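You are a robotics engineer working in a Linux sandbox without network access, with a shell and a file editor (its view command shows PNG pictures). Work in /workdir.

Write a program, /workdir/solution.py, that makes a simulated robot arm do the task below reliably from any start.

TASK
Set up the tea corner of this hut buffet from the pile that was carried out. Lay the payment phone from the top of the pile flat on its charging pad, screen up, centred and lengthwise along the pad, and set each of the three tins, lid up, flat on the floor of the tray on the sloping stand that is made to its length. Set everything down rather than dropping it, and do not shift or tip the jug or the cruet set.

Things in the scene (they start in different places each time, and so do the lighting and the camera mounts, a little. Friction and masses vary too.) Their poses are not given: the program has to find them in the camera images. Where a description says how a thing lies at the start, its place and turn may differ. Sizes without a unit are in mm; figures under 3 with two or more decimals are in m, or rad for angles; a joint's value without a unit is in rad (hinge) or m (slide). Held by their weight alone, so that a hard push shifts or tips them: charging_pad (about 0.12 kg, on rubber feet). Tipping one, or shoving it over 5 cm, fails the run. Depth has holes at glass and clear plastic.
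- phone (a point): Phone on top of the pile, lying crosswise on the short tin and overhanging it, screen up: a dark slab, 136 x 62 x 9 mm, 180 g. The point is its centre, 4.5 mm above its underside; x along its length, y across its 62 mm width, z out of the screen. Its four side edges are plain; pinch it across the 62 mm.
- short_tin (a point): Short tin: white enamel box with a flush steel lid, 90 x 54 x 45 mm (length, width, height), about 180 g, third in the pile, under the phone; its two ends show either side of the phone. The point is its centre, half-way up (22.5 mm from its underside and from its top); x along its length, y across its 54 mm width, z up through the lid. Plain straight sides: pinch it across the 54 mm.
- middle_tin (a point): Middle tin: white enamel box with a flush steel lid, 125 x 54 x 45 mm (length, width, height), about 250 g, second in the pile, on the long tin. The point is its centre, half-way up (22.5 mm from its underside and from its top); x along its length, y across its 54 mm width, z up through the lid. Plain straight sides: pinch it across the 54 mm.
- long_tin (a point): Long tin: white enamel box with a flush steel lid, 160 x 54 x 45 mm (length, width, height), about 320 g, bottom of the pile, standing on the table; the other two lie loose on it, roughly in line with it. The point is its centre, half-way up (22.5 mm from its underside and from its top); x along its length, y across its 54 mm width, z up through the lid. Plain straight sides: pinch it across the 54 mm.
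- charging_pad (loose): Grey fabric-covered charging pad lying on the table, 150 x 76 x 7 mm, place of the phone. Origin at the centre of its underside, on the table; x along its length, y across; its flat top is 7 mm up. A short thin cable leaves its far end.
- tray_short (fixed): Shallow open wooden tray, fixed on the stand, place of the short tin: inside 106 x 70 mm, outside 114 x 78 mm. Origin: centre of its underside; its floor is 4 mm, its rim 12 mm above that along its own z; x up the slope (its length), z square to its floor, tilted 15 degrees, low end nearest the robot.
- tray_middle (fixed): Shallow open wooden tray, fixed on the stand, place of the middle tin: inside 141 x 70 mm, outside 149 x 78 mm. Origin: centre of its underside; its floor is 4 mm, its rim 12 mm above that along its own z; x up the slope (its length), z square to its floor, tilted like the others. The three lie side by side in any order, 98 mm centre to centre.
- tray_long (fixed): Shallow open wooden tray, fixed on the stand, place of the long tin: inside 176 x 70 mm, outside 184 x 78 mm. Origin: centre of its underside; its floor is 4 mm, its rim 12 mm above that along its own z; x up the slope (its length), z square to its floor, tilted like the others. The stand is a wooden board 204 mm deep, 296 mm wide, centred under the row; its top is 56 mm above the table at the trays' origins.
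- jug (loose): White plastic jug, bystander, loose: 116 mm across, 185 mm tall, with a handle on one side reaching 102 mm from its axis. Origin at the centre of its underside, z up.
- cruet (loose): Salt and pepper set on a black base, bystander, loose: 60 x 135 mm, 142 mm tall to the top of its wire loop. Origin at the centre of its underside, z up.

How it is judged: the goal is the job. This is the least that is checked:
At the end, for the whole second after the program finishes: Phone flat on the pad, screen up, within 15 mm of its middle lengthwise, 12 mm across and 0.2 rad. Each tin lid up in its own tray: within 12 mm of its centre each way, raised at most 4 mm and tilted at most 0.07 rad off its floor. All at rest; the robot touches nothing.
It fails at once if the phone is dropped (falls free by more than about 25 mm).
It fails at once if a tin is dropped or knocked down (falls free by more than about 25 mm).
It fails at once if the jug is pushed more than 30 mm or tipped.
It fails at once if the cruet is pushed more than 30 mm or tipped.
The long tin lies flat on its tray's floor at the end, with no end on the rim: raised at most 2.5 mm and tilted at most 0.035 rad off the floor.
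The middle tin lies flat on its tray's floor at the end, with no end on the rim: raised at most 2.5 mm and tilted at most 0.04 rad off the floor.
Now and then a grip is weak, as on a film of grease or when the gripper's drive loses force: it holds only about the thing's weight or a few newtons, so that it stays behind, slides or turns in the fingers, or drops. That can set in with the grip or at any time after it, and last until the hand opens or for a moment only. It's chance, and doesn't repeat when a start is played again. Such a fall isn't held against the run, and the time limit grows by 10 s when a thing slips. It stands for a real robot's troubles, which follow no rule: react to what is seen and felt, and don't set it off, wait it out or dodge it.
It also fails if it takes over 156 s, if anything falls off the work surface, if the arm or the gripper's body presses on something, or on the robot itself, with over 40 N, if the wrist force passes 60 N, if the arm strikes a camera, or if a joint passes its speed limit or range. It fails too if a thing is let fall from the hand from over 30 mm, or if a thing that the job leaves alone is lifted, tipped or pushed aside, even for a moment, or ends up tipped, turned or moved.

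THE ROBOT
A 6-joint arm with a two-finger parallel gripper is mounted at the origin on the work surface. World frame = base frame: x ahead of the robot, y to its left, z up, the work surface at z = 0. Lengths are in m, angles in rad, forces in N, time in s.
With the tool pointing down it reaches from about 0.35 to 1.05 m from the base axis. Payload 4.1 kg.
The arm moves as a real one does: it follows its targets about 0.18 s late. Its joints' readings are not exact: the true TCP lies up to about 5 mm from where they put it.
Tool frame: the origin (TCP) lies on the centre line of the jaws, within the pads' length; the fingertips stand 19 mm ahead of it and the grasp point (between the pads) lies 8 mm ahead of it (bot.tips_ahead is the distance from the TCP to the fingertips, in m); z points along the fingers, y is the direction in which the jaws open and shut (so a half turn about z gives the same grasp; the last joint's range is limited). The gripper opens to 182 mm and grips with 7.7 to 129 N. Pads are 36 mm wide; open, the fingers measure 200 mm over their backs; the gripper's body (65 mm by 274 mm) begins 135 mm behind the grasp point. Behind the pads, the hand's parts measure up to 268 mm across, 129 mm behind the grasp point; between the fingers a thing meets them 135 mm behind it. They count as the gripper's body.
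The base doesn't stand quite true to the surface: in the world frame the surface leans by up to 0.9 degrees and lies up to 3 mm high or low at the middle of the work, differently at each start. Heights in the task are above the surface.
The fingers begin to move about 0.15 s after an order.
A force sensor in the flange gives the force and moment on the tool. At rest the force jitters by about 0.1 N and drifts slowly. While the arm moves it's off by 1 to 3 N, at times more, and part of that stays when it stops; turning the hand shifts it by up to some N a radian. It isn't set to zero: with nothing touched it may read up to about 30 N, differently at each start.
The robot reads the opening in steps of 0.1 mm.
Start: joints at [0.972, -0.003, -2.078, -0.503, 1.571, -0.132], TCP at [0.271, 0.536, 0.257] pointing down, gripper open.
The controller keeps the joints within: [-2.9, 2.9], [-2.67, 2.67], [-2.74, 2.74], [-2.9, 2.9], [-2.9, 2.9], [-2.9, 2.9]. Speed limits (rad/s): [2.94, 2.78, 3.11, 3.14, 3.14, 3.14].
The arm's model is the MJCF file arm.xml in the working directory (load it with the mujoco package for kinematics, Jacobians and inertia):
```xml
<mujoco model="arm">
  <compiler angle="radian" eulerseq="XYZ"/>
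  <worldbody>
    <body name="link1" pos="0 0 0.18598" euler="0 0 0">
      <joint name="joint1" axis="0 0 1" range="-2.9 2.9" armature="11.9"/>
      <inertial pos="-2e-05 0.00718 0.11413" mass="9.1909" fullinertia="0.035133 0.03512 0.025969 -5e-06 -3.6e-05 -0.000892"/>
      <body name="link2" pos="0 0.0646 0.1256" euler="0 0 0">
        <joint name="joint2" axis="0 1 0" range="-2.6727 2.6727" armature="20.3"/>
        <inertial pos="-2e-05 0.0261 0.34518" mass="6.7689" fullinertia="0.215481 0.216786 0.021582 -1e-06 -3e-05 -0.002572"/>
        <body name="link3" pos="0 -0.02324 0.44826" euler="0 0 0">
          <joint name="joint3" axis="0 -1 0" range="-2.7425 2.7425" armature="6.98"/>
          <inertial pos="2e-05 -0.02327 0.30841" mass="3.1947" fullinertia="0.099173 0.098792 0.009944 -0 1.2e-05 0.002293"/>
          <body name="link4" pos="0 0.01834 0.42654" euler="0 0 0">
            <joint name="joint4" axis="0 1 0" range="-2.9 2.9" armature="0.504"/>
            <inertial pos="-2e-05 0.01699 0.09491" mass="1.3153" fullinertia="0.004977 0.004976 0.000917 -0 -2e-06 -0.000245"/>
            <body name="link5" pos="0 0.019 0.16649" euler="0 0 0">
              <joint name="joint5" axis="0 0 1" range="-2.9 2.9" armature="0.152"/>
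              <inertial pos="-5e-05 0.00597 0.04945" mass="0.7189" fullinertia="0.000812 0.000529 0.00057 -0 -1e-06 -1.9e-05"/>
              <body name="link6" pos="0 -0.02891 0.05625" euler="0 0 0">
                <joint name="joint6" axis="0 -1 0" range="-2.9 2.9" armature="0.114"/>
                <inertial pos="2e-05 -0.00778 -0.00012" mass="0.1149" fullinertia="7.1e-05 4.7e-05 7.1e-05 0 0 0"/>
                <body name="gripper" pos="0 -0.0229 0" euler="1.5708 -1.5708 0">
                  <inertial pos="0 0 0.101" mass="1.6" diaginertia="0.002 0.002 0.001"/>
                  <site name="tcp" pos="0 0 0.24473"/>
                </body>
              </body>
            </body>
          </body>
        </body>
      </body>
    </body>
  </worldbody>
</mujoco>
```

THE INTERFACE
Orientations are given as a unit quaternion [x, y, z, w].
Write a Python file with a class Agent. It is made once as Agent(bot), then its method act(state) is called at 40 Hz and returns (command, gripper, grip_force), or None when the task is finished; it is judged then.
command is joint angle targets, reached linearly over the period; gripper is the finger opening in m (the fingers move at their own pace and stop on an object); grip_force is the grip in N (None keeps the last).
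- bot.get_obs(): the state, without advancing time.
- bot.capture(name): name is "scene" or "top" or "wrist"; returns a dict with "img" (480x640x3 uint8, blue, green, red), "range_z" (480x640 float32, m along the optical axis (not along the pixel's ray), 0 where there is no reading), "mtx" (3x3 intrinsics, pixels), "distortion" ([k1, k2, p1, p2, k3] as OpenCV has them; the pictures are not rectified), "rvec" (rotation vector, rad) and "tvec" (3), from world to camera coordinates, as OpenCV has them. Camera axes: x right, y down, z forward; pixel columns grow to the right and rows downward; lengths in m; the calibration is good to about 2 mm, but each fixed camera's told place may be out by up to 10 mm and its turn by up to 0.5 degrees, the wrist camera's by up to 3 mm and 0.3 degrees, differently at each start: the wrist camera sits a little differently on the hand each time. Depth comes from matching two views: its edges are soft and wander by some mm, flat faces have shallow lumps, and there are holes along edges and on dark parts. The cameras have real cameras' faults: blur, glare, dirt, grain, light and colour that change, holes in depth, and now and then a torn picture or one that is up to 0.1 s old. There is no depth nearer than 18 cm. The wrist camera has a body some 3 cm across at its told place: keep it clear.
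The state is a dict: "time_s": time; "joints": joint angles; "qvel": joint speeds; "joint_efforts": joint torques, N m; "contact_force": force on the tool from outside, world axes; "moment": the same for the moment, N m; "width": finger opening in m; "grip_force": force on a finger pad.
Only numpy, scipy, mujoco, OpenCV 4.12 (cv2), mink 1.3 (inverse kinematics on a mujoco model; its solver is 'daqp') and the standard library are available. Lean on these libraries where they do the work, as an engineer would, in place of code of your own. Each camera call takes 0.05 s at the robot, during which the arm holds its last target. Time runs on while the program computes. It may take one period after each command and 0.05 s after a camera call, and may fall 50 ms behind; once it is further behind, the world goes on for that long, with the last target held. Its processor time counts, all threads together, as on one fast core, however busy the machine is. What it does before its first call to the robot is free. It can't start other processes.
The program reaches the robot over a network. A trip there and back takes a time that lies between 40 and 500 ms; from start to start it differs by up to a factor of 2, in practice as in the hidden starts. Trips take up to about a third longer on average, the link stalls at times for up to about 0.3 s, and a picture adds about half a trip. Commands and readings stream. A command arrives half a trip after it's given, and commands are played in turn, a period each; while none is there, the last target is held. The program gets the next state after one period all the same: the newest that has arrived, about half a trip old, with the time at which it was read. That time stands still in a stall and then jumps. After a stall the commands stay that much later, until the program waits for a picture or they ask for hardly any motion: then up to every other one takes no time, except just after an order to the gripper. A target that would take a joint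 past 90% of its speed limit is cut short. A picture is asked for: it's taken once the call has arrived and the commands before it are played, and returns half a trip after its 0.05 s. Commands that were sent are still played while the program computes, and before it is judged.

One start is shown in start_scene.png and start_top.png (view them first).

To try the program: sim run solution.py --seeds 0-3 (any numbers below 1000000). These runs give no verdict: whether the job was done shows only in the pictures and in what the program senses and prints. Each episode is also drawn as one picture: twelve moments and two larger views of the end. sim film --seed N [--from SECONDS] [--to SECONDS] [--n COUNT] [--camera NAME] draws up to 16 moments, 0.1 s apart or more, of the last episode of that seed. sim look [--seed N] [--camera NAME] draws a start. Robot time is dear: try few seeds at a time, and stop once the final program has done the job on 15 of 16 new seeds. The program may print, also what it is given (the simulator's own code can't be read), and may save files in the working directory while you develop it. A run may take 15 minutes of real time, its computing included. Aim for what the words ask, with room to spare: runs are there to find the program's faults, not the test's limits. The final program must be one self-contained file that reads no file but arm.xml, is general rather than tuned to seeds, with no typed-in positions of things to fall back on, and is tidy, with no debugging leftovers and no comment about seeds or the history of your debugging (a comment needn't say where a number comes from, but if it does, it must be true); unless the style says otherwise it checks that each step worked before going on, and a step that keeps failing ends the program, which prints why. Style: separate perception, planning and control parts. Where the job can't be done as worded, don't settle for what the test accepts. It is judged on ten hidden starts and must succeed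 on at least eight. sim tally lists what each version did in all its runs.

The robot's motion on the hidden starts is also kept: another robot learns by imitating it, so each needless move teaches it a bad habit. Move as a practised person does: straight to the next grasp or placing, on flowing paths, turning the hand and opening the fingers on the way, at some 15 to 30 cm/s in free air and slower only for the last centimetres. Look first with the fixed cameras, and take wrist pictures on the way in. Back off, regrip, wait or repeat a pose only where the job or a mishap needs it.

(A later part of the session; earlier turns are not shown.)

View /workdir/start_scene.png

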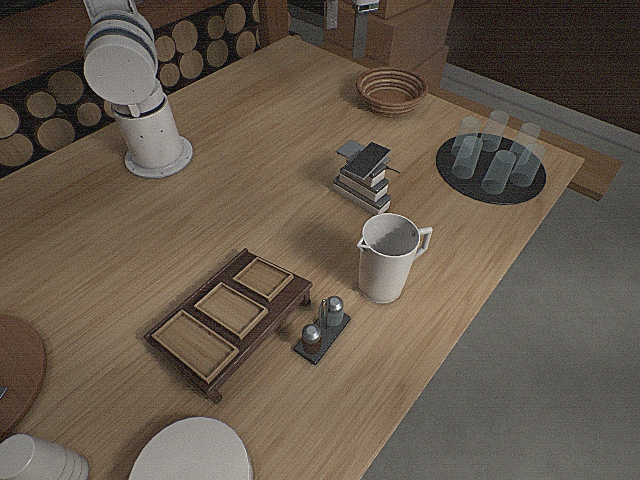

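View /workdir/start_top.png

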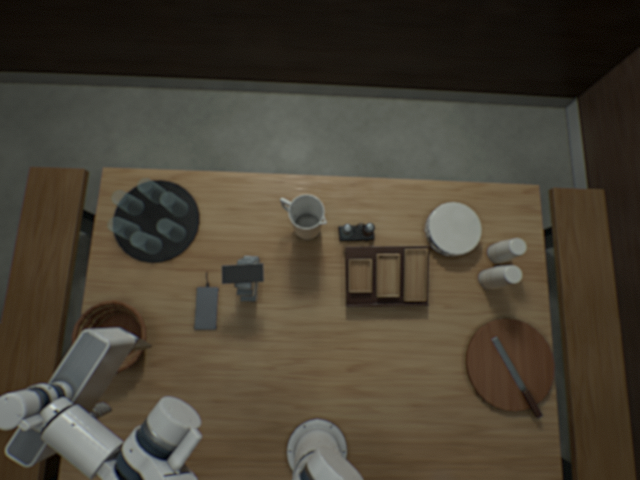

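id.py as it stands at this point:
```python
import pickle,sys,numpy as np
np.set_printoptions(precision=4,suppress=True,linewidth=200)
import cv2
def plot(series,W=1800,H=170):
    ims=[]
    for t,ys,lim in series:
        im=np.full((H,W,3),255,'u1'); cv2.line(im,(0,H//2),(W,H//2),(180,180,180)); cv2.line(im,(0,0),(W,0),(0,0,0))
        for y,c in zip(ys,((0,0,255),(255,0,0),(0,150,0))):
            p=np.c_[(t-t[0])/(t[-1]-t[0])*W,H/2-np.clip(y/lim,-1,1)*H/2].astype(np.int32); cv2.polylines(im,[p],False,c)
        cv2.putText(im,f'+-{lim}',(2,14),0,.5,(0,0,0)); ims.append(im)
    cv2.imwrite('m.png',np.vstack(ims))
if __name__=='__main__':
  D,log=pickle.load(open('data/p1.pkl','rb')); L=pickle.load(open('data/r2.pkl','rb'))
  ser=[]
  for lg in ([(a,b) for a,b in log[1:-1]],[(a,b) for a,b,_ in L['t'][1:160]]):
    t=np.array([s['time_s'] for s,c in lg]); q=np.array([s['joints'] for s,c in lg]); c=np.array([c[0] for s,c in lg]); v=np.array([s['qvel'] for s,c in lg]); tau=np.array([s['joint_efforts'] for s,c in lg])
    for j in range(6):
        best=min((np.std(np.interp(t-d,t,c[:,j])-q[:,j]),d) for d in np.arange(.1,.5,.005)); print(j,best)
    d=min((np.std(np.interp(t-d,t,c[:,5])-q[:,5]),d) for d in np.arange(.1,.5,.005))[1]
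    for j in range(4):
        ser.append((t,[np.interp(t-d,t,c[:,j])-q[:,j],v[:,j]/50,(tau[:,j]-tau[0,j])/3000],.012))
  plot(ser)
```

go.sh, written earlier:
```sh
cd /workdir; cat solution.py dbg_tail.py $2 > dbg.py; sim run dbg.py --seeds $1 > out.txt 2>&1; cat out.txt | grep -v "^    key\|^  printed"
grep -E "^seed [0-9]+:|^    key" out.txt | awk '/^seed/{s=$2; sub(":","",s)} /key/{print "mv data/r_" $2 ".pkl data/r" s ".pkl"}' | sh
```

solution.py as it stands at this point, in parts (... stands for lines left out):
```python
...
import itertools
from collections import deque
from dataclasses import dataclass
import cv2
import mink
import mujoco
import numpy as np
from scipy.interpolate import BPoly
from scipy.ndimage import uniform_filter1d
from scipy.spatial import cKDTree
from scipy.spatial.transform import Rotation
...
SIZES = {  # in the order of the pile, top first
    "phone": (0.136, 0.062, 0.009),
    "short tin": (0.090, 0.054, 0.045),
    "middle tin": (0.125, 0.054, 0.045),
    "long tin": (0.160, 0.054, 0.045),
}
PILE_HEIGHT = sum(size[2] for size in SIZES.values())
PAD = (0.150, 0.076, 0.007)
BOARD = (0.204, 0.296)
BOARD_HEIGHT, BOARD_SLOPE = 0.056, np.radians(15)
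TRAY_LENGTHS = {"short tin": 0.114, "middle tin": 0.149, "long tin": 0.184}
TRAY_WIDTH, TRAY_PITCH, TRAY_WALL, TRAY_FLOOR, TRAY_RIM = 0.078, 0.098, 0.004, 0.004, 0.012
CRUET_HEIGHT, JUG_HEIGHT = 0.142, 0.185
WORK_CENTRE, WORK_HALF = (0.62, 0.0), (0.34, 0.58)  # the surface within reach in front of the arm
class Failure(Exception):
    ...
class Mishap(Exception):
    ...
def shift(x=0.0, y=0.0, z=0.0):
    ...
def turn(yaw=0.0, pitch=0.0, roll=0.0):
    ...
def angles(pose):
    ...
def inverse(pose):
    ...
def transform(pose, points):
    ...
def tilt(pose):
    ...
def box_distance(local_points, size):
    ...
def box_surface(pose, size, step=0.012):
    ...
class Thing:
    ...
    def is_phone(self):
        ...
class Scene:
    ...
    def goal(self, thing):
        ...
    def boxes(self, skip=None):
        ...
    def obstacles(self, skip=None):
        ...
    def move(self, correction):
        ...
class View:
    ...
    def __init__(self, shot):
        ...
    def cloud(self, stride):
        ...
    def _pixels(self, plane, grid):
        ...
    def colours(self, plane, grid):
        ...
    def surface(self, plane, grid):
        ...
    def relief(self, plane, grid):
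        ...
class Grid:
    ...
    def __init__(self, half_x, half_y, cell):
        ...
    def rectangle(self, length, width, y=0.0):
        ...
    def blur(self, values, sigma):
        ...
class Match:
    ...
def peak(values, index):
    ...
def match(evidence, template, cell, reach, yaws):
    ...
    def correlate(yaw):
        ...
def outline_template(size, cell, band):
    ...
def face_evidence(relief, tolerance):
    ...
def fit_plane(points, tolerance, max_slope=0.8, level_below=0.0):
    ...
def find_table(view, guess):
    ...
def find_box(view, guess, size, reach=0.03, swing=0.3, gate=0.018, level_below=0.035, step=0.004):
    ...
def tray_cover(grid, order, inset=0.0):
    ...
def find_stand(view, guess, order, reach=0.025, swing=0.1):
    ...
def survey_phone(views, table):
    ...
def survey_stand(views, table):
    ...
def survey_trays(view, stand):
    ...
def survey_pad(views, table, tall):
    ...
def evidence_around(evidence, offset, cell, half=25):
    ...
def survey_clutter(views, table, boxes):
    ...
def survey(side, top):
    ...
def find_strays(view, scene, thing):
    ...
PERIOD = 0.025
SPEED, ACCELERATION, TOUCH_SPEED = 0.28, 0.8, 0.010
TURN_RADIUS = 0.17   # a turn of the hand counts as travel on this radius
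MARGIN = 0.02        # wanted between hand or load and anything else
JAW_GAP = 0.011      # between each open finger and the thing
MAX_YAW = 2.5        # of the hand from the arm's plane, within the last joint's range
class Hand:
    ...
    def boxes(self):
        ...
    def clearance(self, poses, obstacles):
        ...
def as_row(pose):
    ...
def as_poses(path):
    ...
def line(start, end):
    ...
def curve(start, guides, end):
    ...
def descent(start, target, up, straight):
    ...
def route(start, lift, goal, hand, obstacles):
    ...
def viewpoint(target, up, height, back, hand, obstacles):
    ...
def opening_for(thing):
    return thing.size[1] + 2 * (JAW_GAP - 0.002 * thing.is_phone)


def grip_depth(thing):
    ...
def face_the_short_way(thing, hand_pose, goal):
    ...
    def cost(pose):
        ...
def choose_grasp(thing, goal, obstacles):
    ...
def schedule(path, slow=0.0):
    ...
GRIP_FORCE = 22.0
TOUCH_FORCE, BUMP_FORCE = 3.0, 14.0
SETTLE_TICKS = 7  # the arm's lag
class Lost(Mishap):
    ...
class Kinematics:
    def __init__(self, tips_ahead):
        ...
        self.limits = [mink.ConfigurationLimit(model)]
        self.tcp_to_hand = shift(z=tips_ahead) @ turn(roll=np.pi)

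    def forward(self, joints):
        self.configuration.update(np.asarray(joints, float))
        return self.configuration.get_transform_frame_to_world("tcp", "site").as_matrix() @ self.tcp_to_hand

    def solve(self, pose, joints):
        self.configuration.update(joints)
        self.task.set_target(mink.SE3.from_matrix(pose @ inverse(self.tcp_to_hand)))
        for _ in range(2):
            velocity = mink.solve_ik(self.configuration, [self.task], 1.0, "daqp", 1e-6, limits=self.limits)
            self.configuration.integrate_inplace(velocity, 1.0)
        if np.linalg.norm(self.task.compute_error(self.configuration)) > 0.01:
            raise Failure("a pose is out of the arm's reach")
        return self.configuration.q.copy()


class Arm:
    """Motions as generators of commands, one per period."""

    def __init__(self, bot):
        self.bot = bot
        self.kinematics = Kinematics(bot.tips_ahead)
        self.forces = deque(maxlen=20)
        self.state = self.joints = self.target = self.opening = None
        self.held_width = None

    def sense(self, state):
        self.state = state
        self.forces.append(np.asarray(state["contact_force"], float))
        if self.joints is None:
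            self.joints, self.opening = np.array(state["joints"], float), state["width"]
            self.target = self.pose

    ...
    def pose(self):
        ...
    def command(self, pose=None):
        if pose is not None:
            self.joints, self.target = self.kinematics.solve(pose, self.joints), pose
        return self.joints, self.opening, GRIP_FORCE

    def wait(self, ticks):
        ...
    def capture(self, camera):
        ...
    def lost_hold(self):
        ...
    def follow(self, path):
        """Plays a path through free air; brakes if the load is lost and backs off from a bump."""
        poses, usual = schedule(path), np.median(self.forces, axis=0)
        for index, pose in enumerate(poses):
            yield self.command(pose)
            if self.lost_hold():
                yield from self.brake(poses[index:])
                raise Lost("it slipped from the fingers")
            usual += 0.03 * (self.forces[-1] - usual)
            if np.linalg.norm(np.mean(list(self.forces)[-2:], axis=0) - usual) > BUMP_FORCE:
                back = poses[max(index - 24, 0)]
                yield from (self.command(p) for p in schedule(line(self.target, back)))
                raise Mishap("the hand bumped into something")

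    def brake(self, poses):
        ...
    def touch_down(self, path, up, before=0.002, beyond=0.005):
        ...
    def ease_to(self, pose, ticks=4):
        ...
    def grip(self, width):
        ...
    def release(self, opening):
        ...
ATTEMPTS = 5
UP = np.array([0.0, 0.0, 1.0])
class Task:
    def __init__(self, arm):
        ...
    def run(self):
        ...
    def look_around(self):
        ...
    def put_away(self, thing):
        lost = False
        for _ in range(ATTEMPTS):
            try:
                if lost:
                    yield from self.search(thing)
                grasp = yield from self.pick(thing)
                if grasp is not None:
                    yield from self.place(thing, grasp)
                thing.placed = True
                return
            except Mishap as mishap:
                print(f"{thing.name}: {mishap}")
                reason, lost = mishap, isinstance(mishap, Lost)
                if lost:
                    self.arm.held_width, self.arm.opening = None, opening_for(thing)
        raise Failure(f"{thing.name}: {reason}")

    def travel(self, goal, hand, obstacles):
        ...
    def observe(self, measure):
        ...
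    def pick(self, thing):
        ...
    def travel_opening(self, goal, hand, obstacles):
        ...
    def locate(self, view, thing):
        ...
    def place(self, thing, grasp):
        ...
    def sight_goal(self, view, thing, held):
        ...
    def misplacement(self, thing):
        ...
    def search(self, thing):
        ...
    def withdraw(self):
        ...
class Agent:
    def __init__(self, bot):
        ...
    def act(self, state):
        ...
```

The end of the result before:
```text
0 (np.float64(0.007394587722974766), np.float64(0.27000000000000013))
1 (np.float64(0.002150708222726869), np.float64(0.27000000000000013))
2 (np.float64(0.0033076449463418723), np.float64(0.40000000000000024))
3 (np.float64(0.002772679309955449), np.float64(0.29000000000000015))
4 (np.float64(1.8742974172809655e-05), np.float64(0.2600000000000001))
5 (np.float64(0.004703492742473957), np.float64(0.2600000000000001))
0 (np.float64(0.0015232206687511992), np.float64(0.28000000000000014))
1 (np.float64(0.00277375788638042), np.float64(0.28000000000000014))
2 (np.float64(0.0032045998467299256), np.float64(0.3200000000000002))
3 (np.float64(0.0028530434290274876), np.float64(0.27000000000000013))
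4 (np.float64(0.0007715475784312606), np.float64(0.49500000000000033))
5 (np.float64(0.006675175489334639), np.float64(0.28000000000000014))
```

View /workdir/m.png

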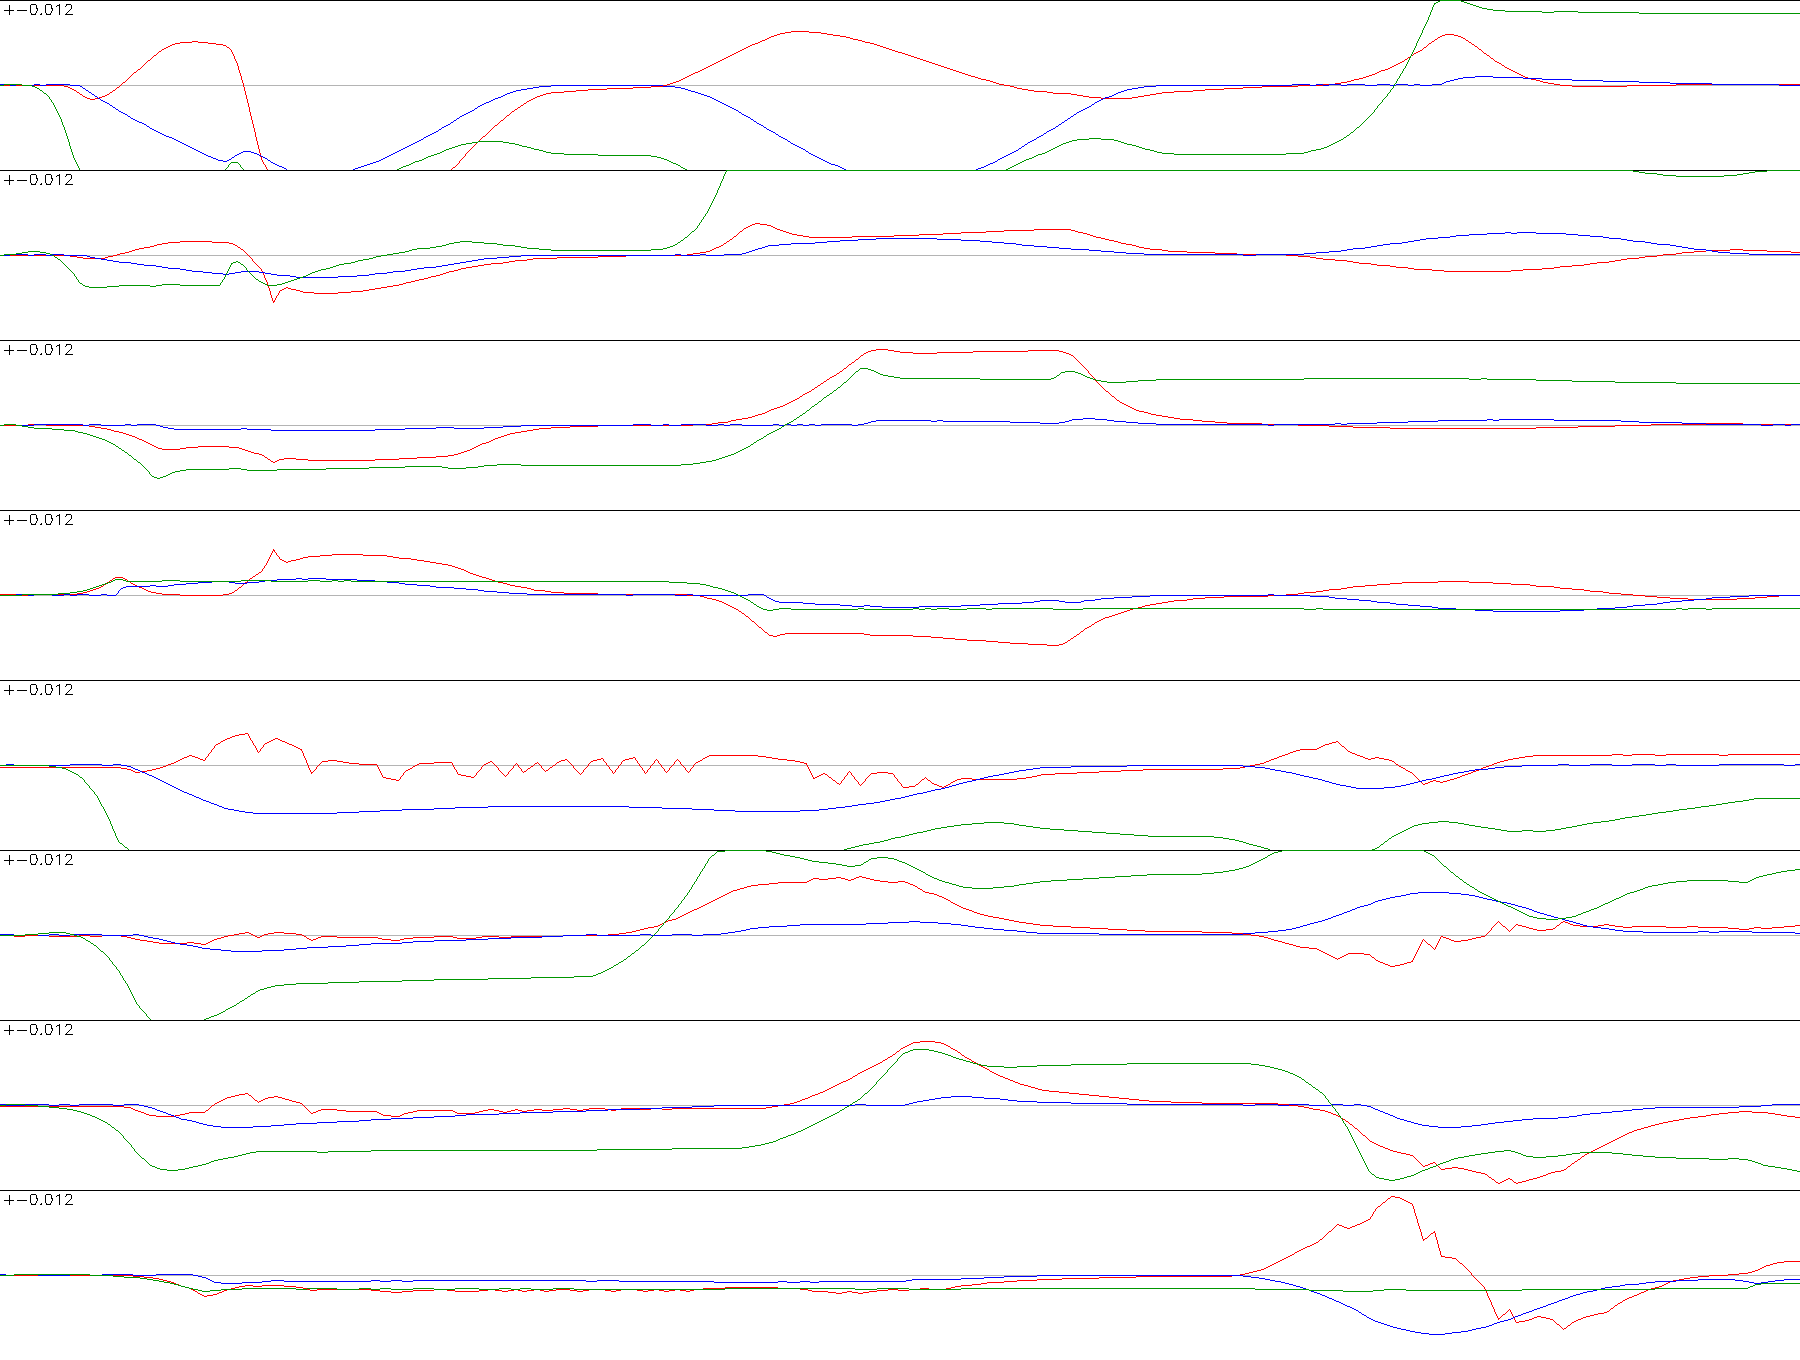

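```bash
cd /workdir; cat > id2.py <<'E'
from id import *
import mujoco
m=mujoco.MjModel.from_xml_path('arm.xml'); d=mujoco.MjData(m)
def grav(q):
    d.qpos[:]=q; d.qvel[:]=0; mujoco.mj_forward(m,d); return d.qfrc_bias.copy()
def load(lg):
    t=np.array([s['time_s'] for s,c in lg]); q=np.array([s['joints'] for s,c in lg]); c=np.array([c[0] for s,c in lg]); v=np.array([s['qvel'] for s,c in lg]); tau=np.array([s['joint_efforts'] for s,c in lg])
    return t,q,c,v,tau-np.array([grav(x) for x in q])
if __name__=='__main__':
  D,log=pickle.load(open('data/p3.pkl','rb'))
  t,q,c,v,tau=load(log[1:-1])
  for i in range(90,250,2):
    print('%.3f'%t[i],*['| %7.4f %7.4f %6.3f %6.2f'%(c[i,j],q[i,j],v[i,j],tau[i,j]) for j in (1,2,3)])
E
python id2.py
```

```text
2.967 | -0.1773 -0.1769 -0.001 -24.21 | -2.1232 -2.1228 -0.002 -18.81 | -0.3751 -0.3755  0.004   5.71
3.017 | -0.1773 -0.1769 -0.001 -24.35 | -2.1232 -2.1229 -0.002 -18.85 | -0.3751 -0.3754  0.003   5.71
3.067 | -0.1773 -0.1770 -0.001 -24.42 | -2.1232 -2.1230 -0.001 -18.84 | -0.3751 -0.3753 -0.000   5.74
3.267 | -0.1773 -0.1772 -0.001 -24.28 | -2.1232 -2.1231 -0.001 -18.87 | -0.3751 -0.3752  0.002   5.78
3.317 | -0.1772 -0.1772 -0.001 -24.30 | -2.1232 -2.1231 -0.000 -18.88 | -0.3752 -0.3751  0.000   5.78
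3.367 | -0.1768 -0.1772  0.000 -24.27 | -2.1231 -2.1232 -0.003 -18.89 | -0.3755 -0.3751 -0.000   5.76
3.425 | -0.1762 -0.1773  0.000 -24.18 | -2.1229 -2.1232  0.000 -18.87 | -0.3759 -0.3751  0.001   5.75
3.475 | -0.1753 -0.1773 -0.000 -23.59 | -2.1227 -2.1232  0.001 -18.82 | -0.3766 -0.3751  0.000   5.69
3.525 | -0.1740 -0.1772  0.000 -21.76 | -2.1224 -2.1232 -0.000 -18.67 | -0.3776 -0.3751  0.001   5.52
3.567 | -0.1722 -0.1773 -0.000 -19.00 | -2.1219 -2.1232 -0.000 -18.37 | -0.3789 -0.3751 -0.000   5.24
3.625 | -0.1700 -0.1773 -0.000 -12.51 | -2.1214 -2.1232  0.000 -17.62 | -0.3805 -0.3751  0.001   4.55
3.667 | -0.1674 -0.1773 -0.000  -5.45 | -2.1207 -2.1232 -0.000 -16.81 | -0.3825 -0.3751 -0.001   3.82
3.717 | -0.1643 -0.1773 -0.001   6.16 | -2.1199 -2.1232 -0.001 -15.40 | -0.3848 -0.3751 -0.001   2.46
3.767 | -0.1608 -0.1773 -0.000  21.85 | -2.1191 -2.1232 -0.000 -13.53 | -0.3874 -0.3751 -0.000   0.61
3.825 | -0.1569 -0.1769  0.018  35.24 | -2.1181 -2.1232 -0.002 -10.57 | -0.3904 -0.3751 -0.000  -2.30
3.867 | -0.1526 -0.1757  0.043  36.14 | -2.1170 -2.1231 -0.001  -7.86 | -0.3936 -0.3751  0.000  -4.99
3.917 | -0.1479 -0.1729  0.066  31.03 | -2.1158 -2.1232  0.001  -4.75 | -0.3971 -0.3756 -0.036  -6.44
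3.975 | -0.1429 -0.1687  0.075  26.66 | -2.1145 -2.1232  0.001  -1.46 | -0.4009 -0.3784 -0.051  -5.84
4.017 | -0.1376 -0.1655  0.077  26.43 | -2.1132 -2.1232  0.000   1.18 | -0.4048 -0.3806 -0.053  -5.91
4.075 | -0.1321 -0.1609  0.082  27.31 | -2.1118 -2.1232  0.001   5.29 | -0.4089 -0.3839 -0.059  -5.90
4.117 | -0.1264 -0.1574  0.086  27.77 | -2.1104 -2.1232  0.000   8.47 | -0.4132 -0.3865 -0.066  -5.86
4.167 | -0.1206 -0.1529  0.093  28.12 | -2.1089 -2.1232  0.000  12.52 | -0.4175 -0.3898 -0.070  -5.91
4.217 | -0.1147 -0.1481  0.098  28.14 | -2.1074 -2.1232  0.000  16.73 | -0.4219 -0.3934 -0.077  -5.87
4.275 | -0.1089 -0.1421  0.105  27.86 | -2.1060 -2.1231  0.000  21.97 | -0.4263 -0.3979 -0.079  -5.93
4.317 | -0.1031 -0.1376  0.108  27.29 | -2.1045 -2.1229  0.016  22.19 | -0.4306 -0.4011 -0.075  -6.16
4.367 | -0.0974 -0.1320  0.113  26.76 | -2.1031 -2.1217  0.030  20.41 | -0.4349 -0.4052 -0.084  -5.99
4.425 | -0.0919 -0.1254  0.113  26.50 | -2.1017 -2.1198  0.033  18.96 | -0.4390 -0.4102 -0.087  -5.89
4.467 | -0.0866 -0.1206  0.116  26.24 | -2.1003 -2.1184  0.032  18.57 | -0.4430 -0.4138 -0.087  -5.86
4.525 | -0.0816 -0.1138  0.115  25.76 | -2.0991 -2.1166  0.030  18.58 | -0.4467 -0.4189 -0.085  -5.83
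4.567 | -0.0769 -0.1090  0.114  25.24 | -2.0979 -2.1154  0.028  18.69 | -0.4502 -0.4224 -0.082  -5.85
4.617 | -0.0725 -0.1034  0.113  24.69 | -2.0968 -2.1140  0.028  18.73 | -0.4535 -0.4266 -0.082  -5.83
4.667 | -0.0686 -0.0978  0.109  24.10 | -2.0958 -2.1126  0.027  18.71 | -0.4564 -0.4306 -0.079  -5.82
4.717 | -0.0651 -0.0925  0.105  23.52 | -2.0949 -2.1113  0.027  18.73 | -0.4590 -0.4346 -0.076  -5.82
4.767 | -0.0620 -0.0874  0.099  22.95 | -2.0941 -2.1100  0.026  18.69 | -0.4613 -0.4383 -0.074  -5.85
4.817 | -0.0594 -0.0826  0.092  22.43 | -2.0935 -2.1088  0.024  18.64 | -0.4633 -0.4418 -0.068  -5.82
4.875 | -0.0572 -0.0775  0.084  21.87 | -2.0929 -2.1075  0.020  18.59 | -0.4649 -0.4456 -0.063  -5.78
4.917 | -0.0555 -0.0741  0.078  21.52 | -2.0925 -2.1067  0.018  18.58 | -0.4662 -0.4481 -0.059  -5.82
4.975 | -0.0541 -0.0698  0.068  21.03 | -2.0922 -2.1056  0.017  18.57 | -0.4672 -0.4512 -0.050  -5.81
5.017 | -0.0532 -0.0672  0.060  20.73 | -2.0919 -2.1050  0.015  18.60 | -0.4679 -0.4532 -0.046  -5.77
5.067 | -0.0526 -0.0643  0.052  20.46 | -2.0918 -2.1043  0.012  18.58 | -0.4684 -0.4552 -0.039  -5.73
5.117 | -0.0523 -0.0619  0.045  21.88 | -2.0917 -2.1036  0.021  21.93 | -0.4686 -0.4573 -0.048  -6.23
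5.167 | -0.0521 -0.0597  0.041  21.50 | -2.0917 -2.1021  0.037  21.68 | -0.4687 -0.4598 -0.051  -5.98
5.217 | -0.0521 -0.0578  0.035  20.94 | -2.0917 -2.1000  0.046  19.72 | -0.4687 -0.4622 -0.041  -5.79
5.267 | -0.0521 -0.0561  0.029  20.51 | -2.0917 -2.0978  0.040  18.12 | -0.4687 -0.4640 -0.030  -5.67
5.325 | -0.0521 -0.0547  0.020  20.54 | -2.0917 -2.0957  0.030  17.42 | -0.4687 -0.4654 -0.021  -5.66
5.375 | -0.0521 -0.0539  0.013  20.97 | -2.0917 -2.0945  0.019  17.58 | -0.4687 -0.4663 -0.013  -5.68
5.417 | -0.0521 -0.0534  0.009  21.44 | -2.0917 -2.0938  0.013  17.96 | -0.4687 -0.4668 -0.010  -5.75
5.475 | -0.0521 -0.0530  0.006  22.12 | -2.0917 -2.0932  0.008  18.42 | -0.4687 -0.4673 -0.007  -5.72
5.517 | -0.0521 -0.0528  0.005  22.47 | -2.0917 -2.0929  0.007  18.55 | -0.4687 -0.4676 -0.006  -5.72
5.567 | -0.0521 -0.0527  0.004  22.73 | -2.0917 -2.0926  0.005  18.64 | -0.4687 -0.4678 -0.003  -5.76
5.625 | -0.0521 -0.0525  0.001  22.90 | -2.0917 -2.0924  0.004  18.67 | -0.4687 -0.4681 -0.004  -5.79
5.825 | -0.0521 -0.0523  0.001  23.00 | -2.0916 -2.0919 -0.000  18.67 | -0.4688 -0.4685  0.001  -5.81
5.875 | -0.0519 -0.0522  0.000  22.96 | -2.0916 -2.0918  0.001  18.72 | -0.4689 -0.4685  0.000  -5.77
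5.917 | -0.0515 -0.0522  0.001  23.03 | -2.0915 -2.0918  0.000  18.77 | -0.4692 -0.4686 -0.001  -5.80
5.967 | -0.0507 -0.0522  0.000  23.14 | -2.0913 -2.0918  0.001  18.67 | -0.4698 -0.4686 -0.001  -5.72
6.025 | -0.0494 -0.0521  0.002  23.69 | -2.0910 -2.0917  0.001  18.70 | -0.4708 -0.4687 -0.002  -5.78
6.067 | -0.0476 -0.0520  0.004  24.34 | -2.0906 -2.0917  0.001  18.81 | -0.4722 -0.4688 -0.004  -5.78
6.117 | -0.0453 -0.0518  0.007  25.32 | -2.0900 -2.0916  0.002  18.91 | -0.4740 -0.4691 -0.007  -5.82
6.175 | -0.0423 -0.0511  0.014  26.54 | -2.0894 -2.0914  0.004  18.93 | -0.4762 -0.4696 -0.011  -5.81
6.225 | -0.0388 -0.0502  0.021  26.87 | -2.0885 -2.0912  0.006  18.96 | -0.4790 -0.4704 -0.017  -5.85
6.267 | -0.0346 -0.0492  0.028  27.64 | -2.0876 -2.0909  0.006  18.96 | -0.4821 -0.4712 -0.023  -5.91
6.317 | -0.0299 -0.0475  0.038  28.69 | -2.0864 -2.0905  0.010  19.06 | -0.4858 -0.4726 -0.031  -5.90
6.367 | -0.0245 -0.0453  0.050  29.55 | -2.0852 -2.0900  0.013  19.17 | -0.4899 -0.4743 -0.038  -5.91
6.417 | -0.0187 -0.0425  0.064  30.13 | -2.0838 -2.0893  0.014  19.22 | -0.4943 -0.4764 -0.048  -5.91
6.475 | -0.0123 -0.0385  0.078  30.53 | -2.0823 -2.0884  0.018  19.23 | -0.4992 -0.4795 -0.058  -5.93
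6.517 | -0.0056 -0.0351  0.087  30.72 | -2.0807 -2.0876  0.021  19.29 | -0.5044 -0.4821 -0.065  -5.94
6.567 |  0.0016 -0.0305  0.097  30.85 | -2.0791 -2.0866  0.023  19.40 | -0.5099 -0.4856 -0.074  -5.94
6.617 |  0.0090 -0.0254  0.109  30.87 | -2.0773 -2.0854  0.024  19.31 | -0.5156 -0.4895 -0.082  -5.99
6.667 |  0.0167 -0.0197  0.119  30.84 | -2.0755 -2.0840  0.028  19.39 | -0.5214 -0.4938 -0.091  -5.98
6.725 |  0.0245 -0.0124  0.130  30.51 | -2.0737 -2.0823  0.030  19.30 | -0.5274 -0.4992 -0.099  -6.04
6.767 |  0.0325 -0.0069  0.138  30.40 | -2.0718 -2.0810  0.032  19.30 | -0.5335 -0.5034 -0.102  -6.01
6.817 |  0.0404  0.0001  0.142  30.10 | -2.0700 -2.0794  0.033  19.32 | -0.5396 -0.5087 -0.108  -5.99
6.867 |  0.0482  0.0074  0.149  29.73 | -2.0681 -2.0777  0.034  19.37 | -0.5456 -0.5142 -0.112  -6.00
6.917 |  0.0559  0.0149  0.153  29.31 | -2.0663 -2.0760  0.036  19.30 | -0.5514 -0.5200 -0.116  -6.05
6.967 |  0.0633  0.0226  0.156  28.84 | -2.0646 -2.0742  0.036  19.30 | -0.5572 -0.5258 -0.117  -6.05
7.025 |  0.0705  0.0317  0.157  28.09 | -2.0629 -2.0721  0.037  19.24 | -0.5626 -0.5327 -0.121  -6.00
7.075 |  0.0773  0.0395  0.156  27.45 | -2.0613 -2.0702  0.036  19.19 | -0.5678 -0.5387 -0.118  -6.01
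7.125 |  0.0836  0.0472  0.153  26.75 | -2.0599 -2.0684  0.037  19.17 | -0.5727 -0.5445 -0.116  -6.05
7.175 |  0.0895  0.0548  0.152  26.07 | -2.0585 -2.0666  0.035  19.08 | -0.5771 -0.5503 -0.114  -5.98
7.217 |  0.0948  0.0610  0.146  25.42 | -2.0572 -2.0652  0.035  19.07 | -0.5812 -0.5550 -0.113  -6.01
```

```bash
cd /workdir; cat > id3.py <<'E'
from id2 import *
from scipy.signal import lfilter
for s in (1,2,3,4):
  D,log=pickle.load(open(f'data/p{s}.pkl','rb'))
  t,q,c,v,tau=load(log[1:-1])
  print(s,'I0',tau[0],'F',[np.round([np.median(abs(tau[sl,j][abs(v[sl,j])>.01])) for sl in(slice(20,90),slice(115,185),slice(210,280))],1) for j in range(6)])
  for sl in (slice(0,72),slice(97,168)):
    tt=np.arange(t[sl][0],t[sl][-1],.002); tg=t[sl][0]+np.arange(len(t[sl]))*.025
    out=[]
    for j in range(6):
      best=(9e9,)
      for dl in np.arange(.08,.3,.01):
       for T in (.01,.03,.05,.08,.11,.14):
        r=np.interp(tt-dl,tg,c[sl,j]); a=.002/T; r=lfilter([a],[1,a-1],r-r[0])+r[0]; rd=np.gradient(r,tt)
        A=np.c_[np.interp(t[sl],tt,r)-q[sl,j],np.interp(t[sl],tt,rd),v[sl,j],np.ones(len(tg))]
        k=np.linalg.lstsq(A,tau[sl,j],rcond=None)[0]; e=np.std(A@k-tau[sl,j])
        if e<best[0]: best=(round(e,2),round(dl,2),T,k.round())
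      out.append(best)
    print('   ',*[f'{o[0]} {o[1]} {o[2]} {o[3]} |' for o in out])
E
python id3.py 2>/dev/null
```

```text
1 I0 [ -0.3952 -17.1257   0.1225   0.0506  -0.0344   0.0596] F [array([45.6, 48.7, 30.5]), array([26.8, 25.6, 27.9]), array([19.3, 19. , 19.5]), array([5.9, 5.9, 6. ]), array([nan, nan, nan]), array([1.3, 1.4, 1.2])]
    9.53 0.08 0.01 [-29.  75.   1. -14.] | 3.23 0.08 0.01 [ 14. 112. -49. -20.] | 1.67 0.09 0.14 [4623.   22. -239.   -1.] | 1.16 0.08 0.01 [124.  15.   7.   1.] | 0.02 0.08 0.01 [ -67. -326.    1.   -0.] | 0.26 0.26 0.08 [ 1. -5.  8.  0.] |
    0.35 0.13 0.03 [ 64. 124. -95. -30.] | 1.56 0.18 0.11 [10613.   717.  -253.   -22.] | 0.52 0.17 0.03 [3362.  137. -227.  -18.] | 0.07 0.18 0.14 [1766.  143.  -30.    6.] | 0.03 0.29 0.14 [   537. -34406.      4.     -0.] | 0.4 0.17 0.11 [460.  -0.  15.   1.] |
2 I0 [-0.0413 -0.6958 -0.145   0.0149  0.0211  0.0221] F [array([48.5, 47.3, 30.1]), array([28.6, 25.3, 27.8]), array([19.5, 18.8, 19.4]), array([6. , 5.9, 6. ]), array([nan, nan, nan]), array([1.3, 1.4, 1.2])]
    5.67 0.14 0.11 [5223.    8. -104.   -7.] | 3.12 0.19 0.11 [8633.  435. -115.   -2.] | 0.35 0.17 0.11 [5009.  200. -189.   -1.] | 0.49 0.17 0.11 [1754.   27.    2.    0.] | 0.03 0.29 0.14 [    179. -271306.      -3.       0.] | 0.21 0.2 0.11 [424.   1.  15.   0.] |
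    0.37 0.12 0.03 [299.  79. -81. -30.] | 1.8 0.16 0.08 [10849.   -38.  -275.   -23.] | 0.58 0.08 0.05 [3361. -169. -228.  -18.] | 0.05 0.14 0.11 [1833.  -25.  -29.    6.] | 0.02 0.08 0.01 [  -276. -70664.      0.     -0.] | 0.46 0.29 0.05 [178. -11.  25.   0.] |
3 I0 [  0.3885 -18.2704  -0.181    0.0425   0.0119  -0.0356] F [array([47.2, 48.3, 30.2]), array([29. , 24.8, 26.7]), array([19.6, 18.7, 19.2]), array([6. , 5.8, 6. ]), array([nan, nan, nan]), array([1.3, 1.4, 1.2])]
    6.11 0.13 0.11 [5289.    0. -109.   -9.] | 1.89 0.1 0.11 [4264.   43. -231.  -20.] | 0.4 0.17 0.11 [5115.  240. -181.   -1.] | 0.53 0.17 0.11 [1765.   43.    1.    0.] | 0.03 0.29 0.14 [-496.  996.   -4.    0.] | 0.22 0.18 0.11 [527.  -2.  15.   0.] |
    0.37 0.14 0.03 [  8. 114. -78. -30.] | 1.53 0.2 0.11 [10713.   735.  -235.   -23.] | 0.57 0.08 0.03 [3320. -202. -229.  -18.] | 0.08 0.2 0.14 [1794.  150.  -31.    6.] | 0.02 0.08 0.01 [   -580. -128504.     -10.      -0.] | 0.4 0.21 0.11 [420.   6.  18.   1.] |
4 I0 [ -0.2495 -17.1273   0.0642   0.0082   0.0199  -0.02  ] F [array([48.6, 46.9, 30.5]), array([27.8, 25.1, 28.1]), array([19.3, 19.1, 19.5]), array([5.9, 5.9, 6. ]), array([nan, nan, nan]), array([1.3, 1.4, 1.2])]
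    5.6 0.15 0.11 [5134.   -7. -119.   -7.] | 1.79 0.13 0.11 [5217.  -11. -206.  -18.] | 0.33 0.19 0.11 [4980.  235. -203.   -1.] | 0.49 0.15 0.11 [1720.  -33.   -1.    0.] | 0.03 0.29 0.14 [  99. 1497.   -4.   -0.] | 0.2 0.21 0.11 [460.  -0.  14.   0.] |
    8.05 0.08 0.01 [  8.  27.  15. -30.] | 8.43 0.08 0.14 [ 50. 426.   1. -14.] | 1.28 0.29 0.14 [3046.  721. -291.  -17.] | 1.3 0.26 0.14 [-4493.   549.    47.     4.] | 0.03 0.29 0.14 [   297. -32199.      3.     -0.] | 0.4 0.08 0.14 [-36.   8.   6.   1.] |
```

```bash
cd /workdir; python - <<'E'
s=open('solution.py').read()
def rep(a,b):
    global s
    assert s.count(a)==1,a
    s=s.replace(a,b)
rep('''class Arm:
    """Motions''','''class FrictionFeedforward:
    """Leads each joint's target by the error that its dry friction would cause.

    The servos' integrators work only near standstill and keep their torque while the arm moves,
    so that torque is read off at rest and allowed for. The figures are measured on this arm.
    """
    FRICTION = np.array([30.0, 23.0, 18.7, 5.8, 1.5, 1.2])        # N m
    STIFFNESS = np.array([10000, 10000, 3700, 1800, 600, 450.0])  # N m / rad
    LAG_TICKS = 11

    def __init__(self, joints):
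        self.recent = deque([joints] * self.LAG_TICKS, maxlen=self.LAG_TICKS)
        self.stored, self.lead, self.still = np.zeros(6), np.zeros(6), self.LAG_TICKS

    def apply(self, joints, measured, servo_torque):
        speed = (joints - self.recent[-1]) / PERIOD
        moving = np.clip((np.abs(speed).max() - 0.03) / 0.03, 0, 1)
        if self.still >= self.LAG_TICKS:
            stored = servo_torque - self.STIFFNESS * (self.recent[0] - measured)
            self.stored = np.clip(stored, -1.2 * self.FRICTION, 1.2 * self.FRICTION)
        self.still = 0 if moving else self.still + 1
        self.recent.append(joints)
        lead = moving * (self.FRICTION * np.tanh(speed / 0.01) - self.stored) / self.STIFFNESS
        self.lead += 0.5 * (lead - self.lead)
        return joints + self.lead


class Arm:
    """Motions''')
rep('''    def solve(self, pose, joints):''','''    def gravity(self, joints):
        model, data = self.configuration.model, self.configuration.data
        self.configuration.update(np.asarray(joints, float))
        mujoco.mj_comVel(model, data)
        torque = np.zeros(model.nv)
        mujoco.mj_rne(model, data, 0, torque)
        return torque

    def solve(self, pose, joints):''')
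rep("self.state = self.joints = self.target = self.opening = None\n        self.held_width = None","self.state = self.joints = self.target = self.opening = self.feedforward = None\n        self.free_force = None  # what the force sensor reads with nothing touched\n        self.held_width = None")
rep("            self.target = self.pose\n","            self.target, self.free_force = self.pose, self.forces[-1].copy()\n            self.feedforward = FrictionFeedforward(self.joints)\n")
rep("        return self.joints, self.opening, GRIP_FORCE","""        measured = self.state["joints"]
        servo_torque = self.state["joint_efforts"] - self.kinematics.gravity(measured)
        return self.feedforward.apply(self.joints, measured, servo_torque), self.opening, GRIP_FORCE""")
rep("poses, usual = schedule(path), np.median(self.forces, axis=0)","poses, at_start = schedule(path), self.forces[-1]")
rep("""            usual += 0.03 * (self.forces[-1] - usual)
            if np.linalg.norm(np.mean(list(self.forces)[-2:], axis=0) - usual) > BUMP_FORCE:
                back = poses[max(index - 24, 0)]
                yield from (self.command(p) for p in schedule(line(self.target, back)))
""","""            force = (self.forces[-1] + self.forces[-2]) / 2
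            self.free_force += 0.03 * (force - self.free_force)
            if index < 20 and np.linalg.norm(force - at_start) < BUMP_FORCE:
                continue  # still leaving the last contact
            if np.linalg.norm(force - self.free_force) > BUMP_FORCE:
                back = np.array([as_row(p) for p in poses[max(index - 24, 0):index + 1][::-1]])
                yield from (self.command(p) for p in schedule(np.vstack([back, back[-1]])))
""")
rep("2 * (JAW_GAP - 0.002 * thing.is_phone)","2 * JAW_GAP")
rep("""        lost = False
        for _ in range(ATTEMPTS):
            try:
                if lost:
                    yield from self.search(thing)
                grasp = yield from self.pick(thing)
""","""        lost, grasp = False, None
        for _ in range(ATTEMPTS):
            try:
                if lost:
                    yield from self.search(thing)
                if self.arm.held_width is None:
                    grasp = yield from self.pick(thing)
""")
open('solution.py','w').write(s)
E
cat > tr.py <<'E'
# distance of the measured hand from the commanded path
import pickle,sys,numpy as np, solution as S
from id import plot
ser=[]
for a in sys.argv[1:]:
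    L=pickle.load(open(f'data/r{a}.pkl','rb')); K=S.Kinematics(.019)
    t=np.array([x[0]['time_s'] for x in L['t']]); C=np.array([x[2][:3,3] for x in L['t']]); P=np.array([K.forward(x[0]['joints'])[:3,3] for x in L['t']]); F=np.array([x[0]['contact_force'] for x in L['t']])
    E=[]
    for i in range(len(t)):
        c=C[max(0,i-24):i+1]; u=np.linspace(0,len(c)-1,400); c=np.column_stack([np.interp(u,range(len(c)),k) for k in c.T]); d=P[i]-c; E.append(d[np.linalg.norm(d,axis=1).argmin()])
    sp=np.r_[0,np.linalg.norm(np.diff(P,axis=0),axis=1)/np.maximum(np.diff(t),.01)]
    ser+=[(t,np.array(E).T,.008),(t,[P[:,2],sp,np.array([x[0]['width'] for x in L['t']])],.35),(t,[F[:,2]-F[0,2],np.array([x[0]['grip_force'] for x in L['t']])],40)]
plot(ser)
E
bash go.sh 1-2; python tr.py 1 2
```

View /workdir/m.png

```text
seed 1: ran (42.63 s, 0.17 s of it while the program computed)
  peaks (forces smoothed over 0.04 s; joint_speed as a share of its limit): {'wrist_N': 27.49, 'joint_speed': 0.49}
    2.67 find_box locate 0.136 [-8.7    6.6    0.3   -0.003  0.     0.   ] (0.82, 0.99)
    2.67 find_box locate 0.136 [ 0.2   -0.1   -0.4   -0.003  0.     0.   ] (0.82, 0.99)
    2.67 find_box locate 0.09 [ 1.1    5.4   -0.2    0.024  0.     0.   ] (0.26, 0.99)
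    4.13 touch -0.0007972972794838815
    6.64 find_box sight_goal 0.15 [ 3.1   -0.8    2.3    0.021  0.     0.   ] (0.43, 0.95)
    6.64 find_box sight_goal 0.136 [ 0.1    4.3    2.2   -0.022  0.     0.   ] (0.51, 0.98)
    8.02 touch 0.0005941312706853158
    8.57 find_box <lambda> 0.136 [ 0.6   -6.1    0.5   -0.003  0.     0.002] (0.59, 0.98)
    10.8 find_box locate 0.09 [ 1.7    2.     0.2   -0.017  0.     0.   ] (0.83, 1.0)
    10.8 find_box locate 0.125 [-1.5    4.8    0.2    0.023  0.    -0.   ] (0.23, 0.94)
    15.31 find_stand sight_goal long tin [ 3.6    1.8   -2.1    0.003  0.     0.   ] (0.42, 0.94)
    15.31 find_box sight_goal 0.09 [ 2.3    5.5   -0.9   -0.061  0.     0.   ] (0.52, 0.97)
    16.43 touch 0.000983094797960946
    17.09 find_box <lambda> 0.09 [-4.5   -2.5    1.    -0.009  0.004  0.005] (0.55, 0.98)
    20.12 find_box locate 0.125 [-2.3   2.   -0.   -0.11  0.    0.  ] (0.8, 1.0)
    20.12 find_box locate 0.16 [-3.4    2.9    0.3   -0.127  0.     0.   ] (0.2, 0.98)
    24.26 find_stand sight_goal long tin [ 0.6   -0.4   -0.1    0.002  0.    -0.   ] (0.35, 0.93)
    24.26 find_box sight_goal 0.125 [ 3.     4.6    0.2   -0.035  0.     0.   ] (0.5, 0.97)
    25.26 touch 0.001493787785694052
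    25.81 find_box <lambda> 0.125 [-2.8   -2.3    1.6   -0.015  0.001  0.005] (0.54, 0.98)
    28.52 find_box locate 0.16 [ 1.     3.5    0.3   -0.055  0.     0.   ] (0.79, 0.98)
    long tin: it slipped from the fingers
    32.18 find_box search 0.16 [0.    1.2   0.1   0.003 0.    0.   ] (0.95, 0.99)
    33.62 find_box locate 0.16 [ 1.     1.2    0.9   -0.021  0.     0.   ] (0.78, 0.98)
    38.34 find_stand sight_goal long tin [-1.2   -0.2    0.5    0.005  0.     0.   ] (0.23, 0.88)
    38.34 find_box sight_goal 0.16 [ 1.1   4.7  -0.5  -0.02  0.    0.  ] (0.48, 0.98)
    39.57 touch 0.00014241839567988486
    40.22 find_box <lambda> 0.16 [-5.6   -2.7    0.    -0.01   0.002  0.006] (0.49, 0.99)
    Done: the phone is on its pad and the tins are in their trays.
seed 2: ran (49.64 s, 0.23 s of it while the program computed)
  peaks (forces smoothed over 0.04 s; joint_speed as a share of its limit): {'wrist_N': 32.84, 'joint_speed': 0.38}
    3.0 find_box locate 0.136 [ 5.8   -3.9   -0.2   -0.021  0.     0.   ] (0.84, 0.98)
    3.0 find_box locate 0.136 [ 0.    -0.    -0.5   -0.022  0.     0.   ] (0.84, 0.98)
    3.0 find_box locate 0.09 [ 0.9   -1.8   -0.3   -0.039  0.     0.   ] (0.29, 1.0)
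    4.14 touch 0.0003299149967428174
    6.8 find_box sight_goal 0.15 [-0.5    1.5    0.3    0.008  0.     0.   ] (0.39, 0.95)
    6.8 find_box sight_goal 0.136 [ 1.     2.     1.6   -0.007  0.     0.   ] (0.54, 0.98)
    8.27 touch 0.0008972719565176129
    8.9 find_box <lambda> 0.136 [ 3.3    8.3    0.5   -0.005 -0.001  0.   ] (0.64, 0.97)
    phone: it lies 9 mm and 0.00 rad off its place
    10.17 find_box locate 0.136 [-0.7  -0.2  -0.4   0.01  0.    0.  ] (0.89, 0.98)
    10.17 find_box locate 0.09 None None
    12.11 touch None
    14.01 find_box sight_goal 0.15 [0.1  3.7  0.   0.07 0.   0.  ] (0.37, 0.93)
    14.01 find_box sight_goal 0.136 [ 1.2    2.9    2.    -0.039  0.     0.   ] (0.54, 0.98)
    15.46 touch 0.0009613216158259437
    16.08 find_box <lambda> 0.136 [ 3.2    8.1    0.5   -0.012 -0.001 -0.001] (0.65, 0.98)
    phone: it lies 9 mm and 0.01 rad off its place
    17.38 find_box locate 0.136 [-0.8   -0.5   -0.3    0.006  0.    -0.   ] (0.89, 0.98)
    17.38 find_box locate 0.09 None None
    19.4 find_box locate 0.09 [-9.    -0.6   -0.3   -0.034  0.     0.   ] (0.8, 1.0)
    19.4 find_box locate 0.125 [-5.4   -4.6   -0.2   -0.031  0.     0.   ] (0.23, 0.94)
    24.6 find_stand sight_goal short tin [ 1.     4.    -4.7    0.003  0.     0.   ] (0.35, 0.97)
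    24.6 find_box sight_goal 0.09 [ 2.2    2.5   -0.7   -0.063  0.     0.   ] (0.54, 0.97)
    25.83 touch 0.0004269939490524201
    26.68 find_box <lambda> 0.09 [-4.4   -1.5    0.1   -0.044  0.002  0.003] (0.56, 0.98)
    30.4 find_box locate 0.125 [-0.6  6.  -0.2 -0.1  0.   0. ] (0.84, 1.0)
    30.4 find_box locate 0.16 [-3.7   18.    -0.1   -0.132  0.     0.   ] (0.18, 0.83)
    35.3 find_stand sight_goal short tin [ 0.3    0.4    0.5   -0.001  0.    -0.   ] (0.41, 0.93)
    35.3 find_box sight_goal 0.125 [ 0.4    3.1   -1.3   -0.038  0.     0.   ] (0.5, 0.98)
    36.37 touch 0.0008735555720303326
    36.99 find_box <lambda> 0.125 [-5.2   -2.7    0.9   -0.013 -0.     0.002] (0.52, 0.99)
    40.21 find_box locate 0.16 [  0.6   -13.      0.1     0.061   0.      0.   ] (0.74, 0.99)
    45.24 find_stand sight_goal short tin [-0.5    0.3   -0.4   -0.001  0.    -0.   ] (0.26, 0.92)
    45.24 find_box sight_goal 0.16 [-0.7    2.2   -0.7   -0.009  0.    -0.   ] (0.49, 0.98)
    46.39 touch 0.0009924406211497643
    47.17 find_box <lambda> 0.16 [-5.5   -2.1    0.6   -0.015  0.     0.003] (0.5, 0.99)
    Done: the phone is on its pad and the tins are in their trays.
seed 1 drawn, picture: /workdir/pics/film_20_1.png
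seed 2 drawn, picture: /workdir/pics/film_20_2.png
2 run
```

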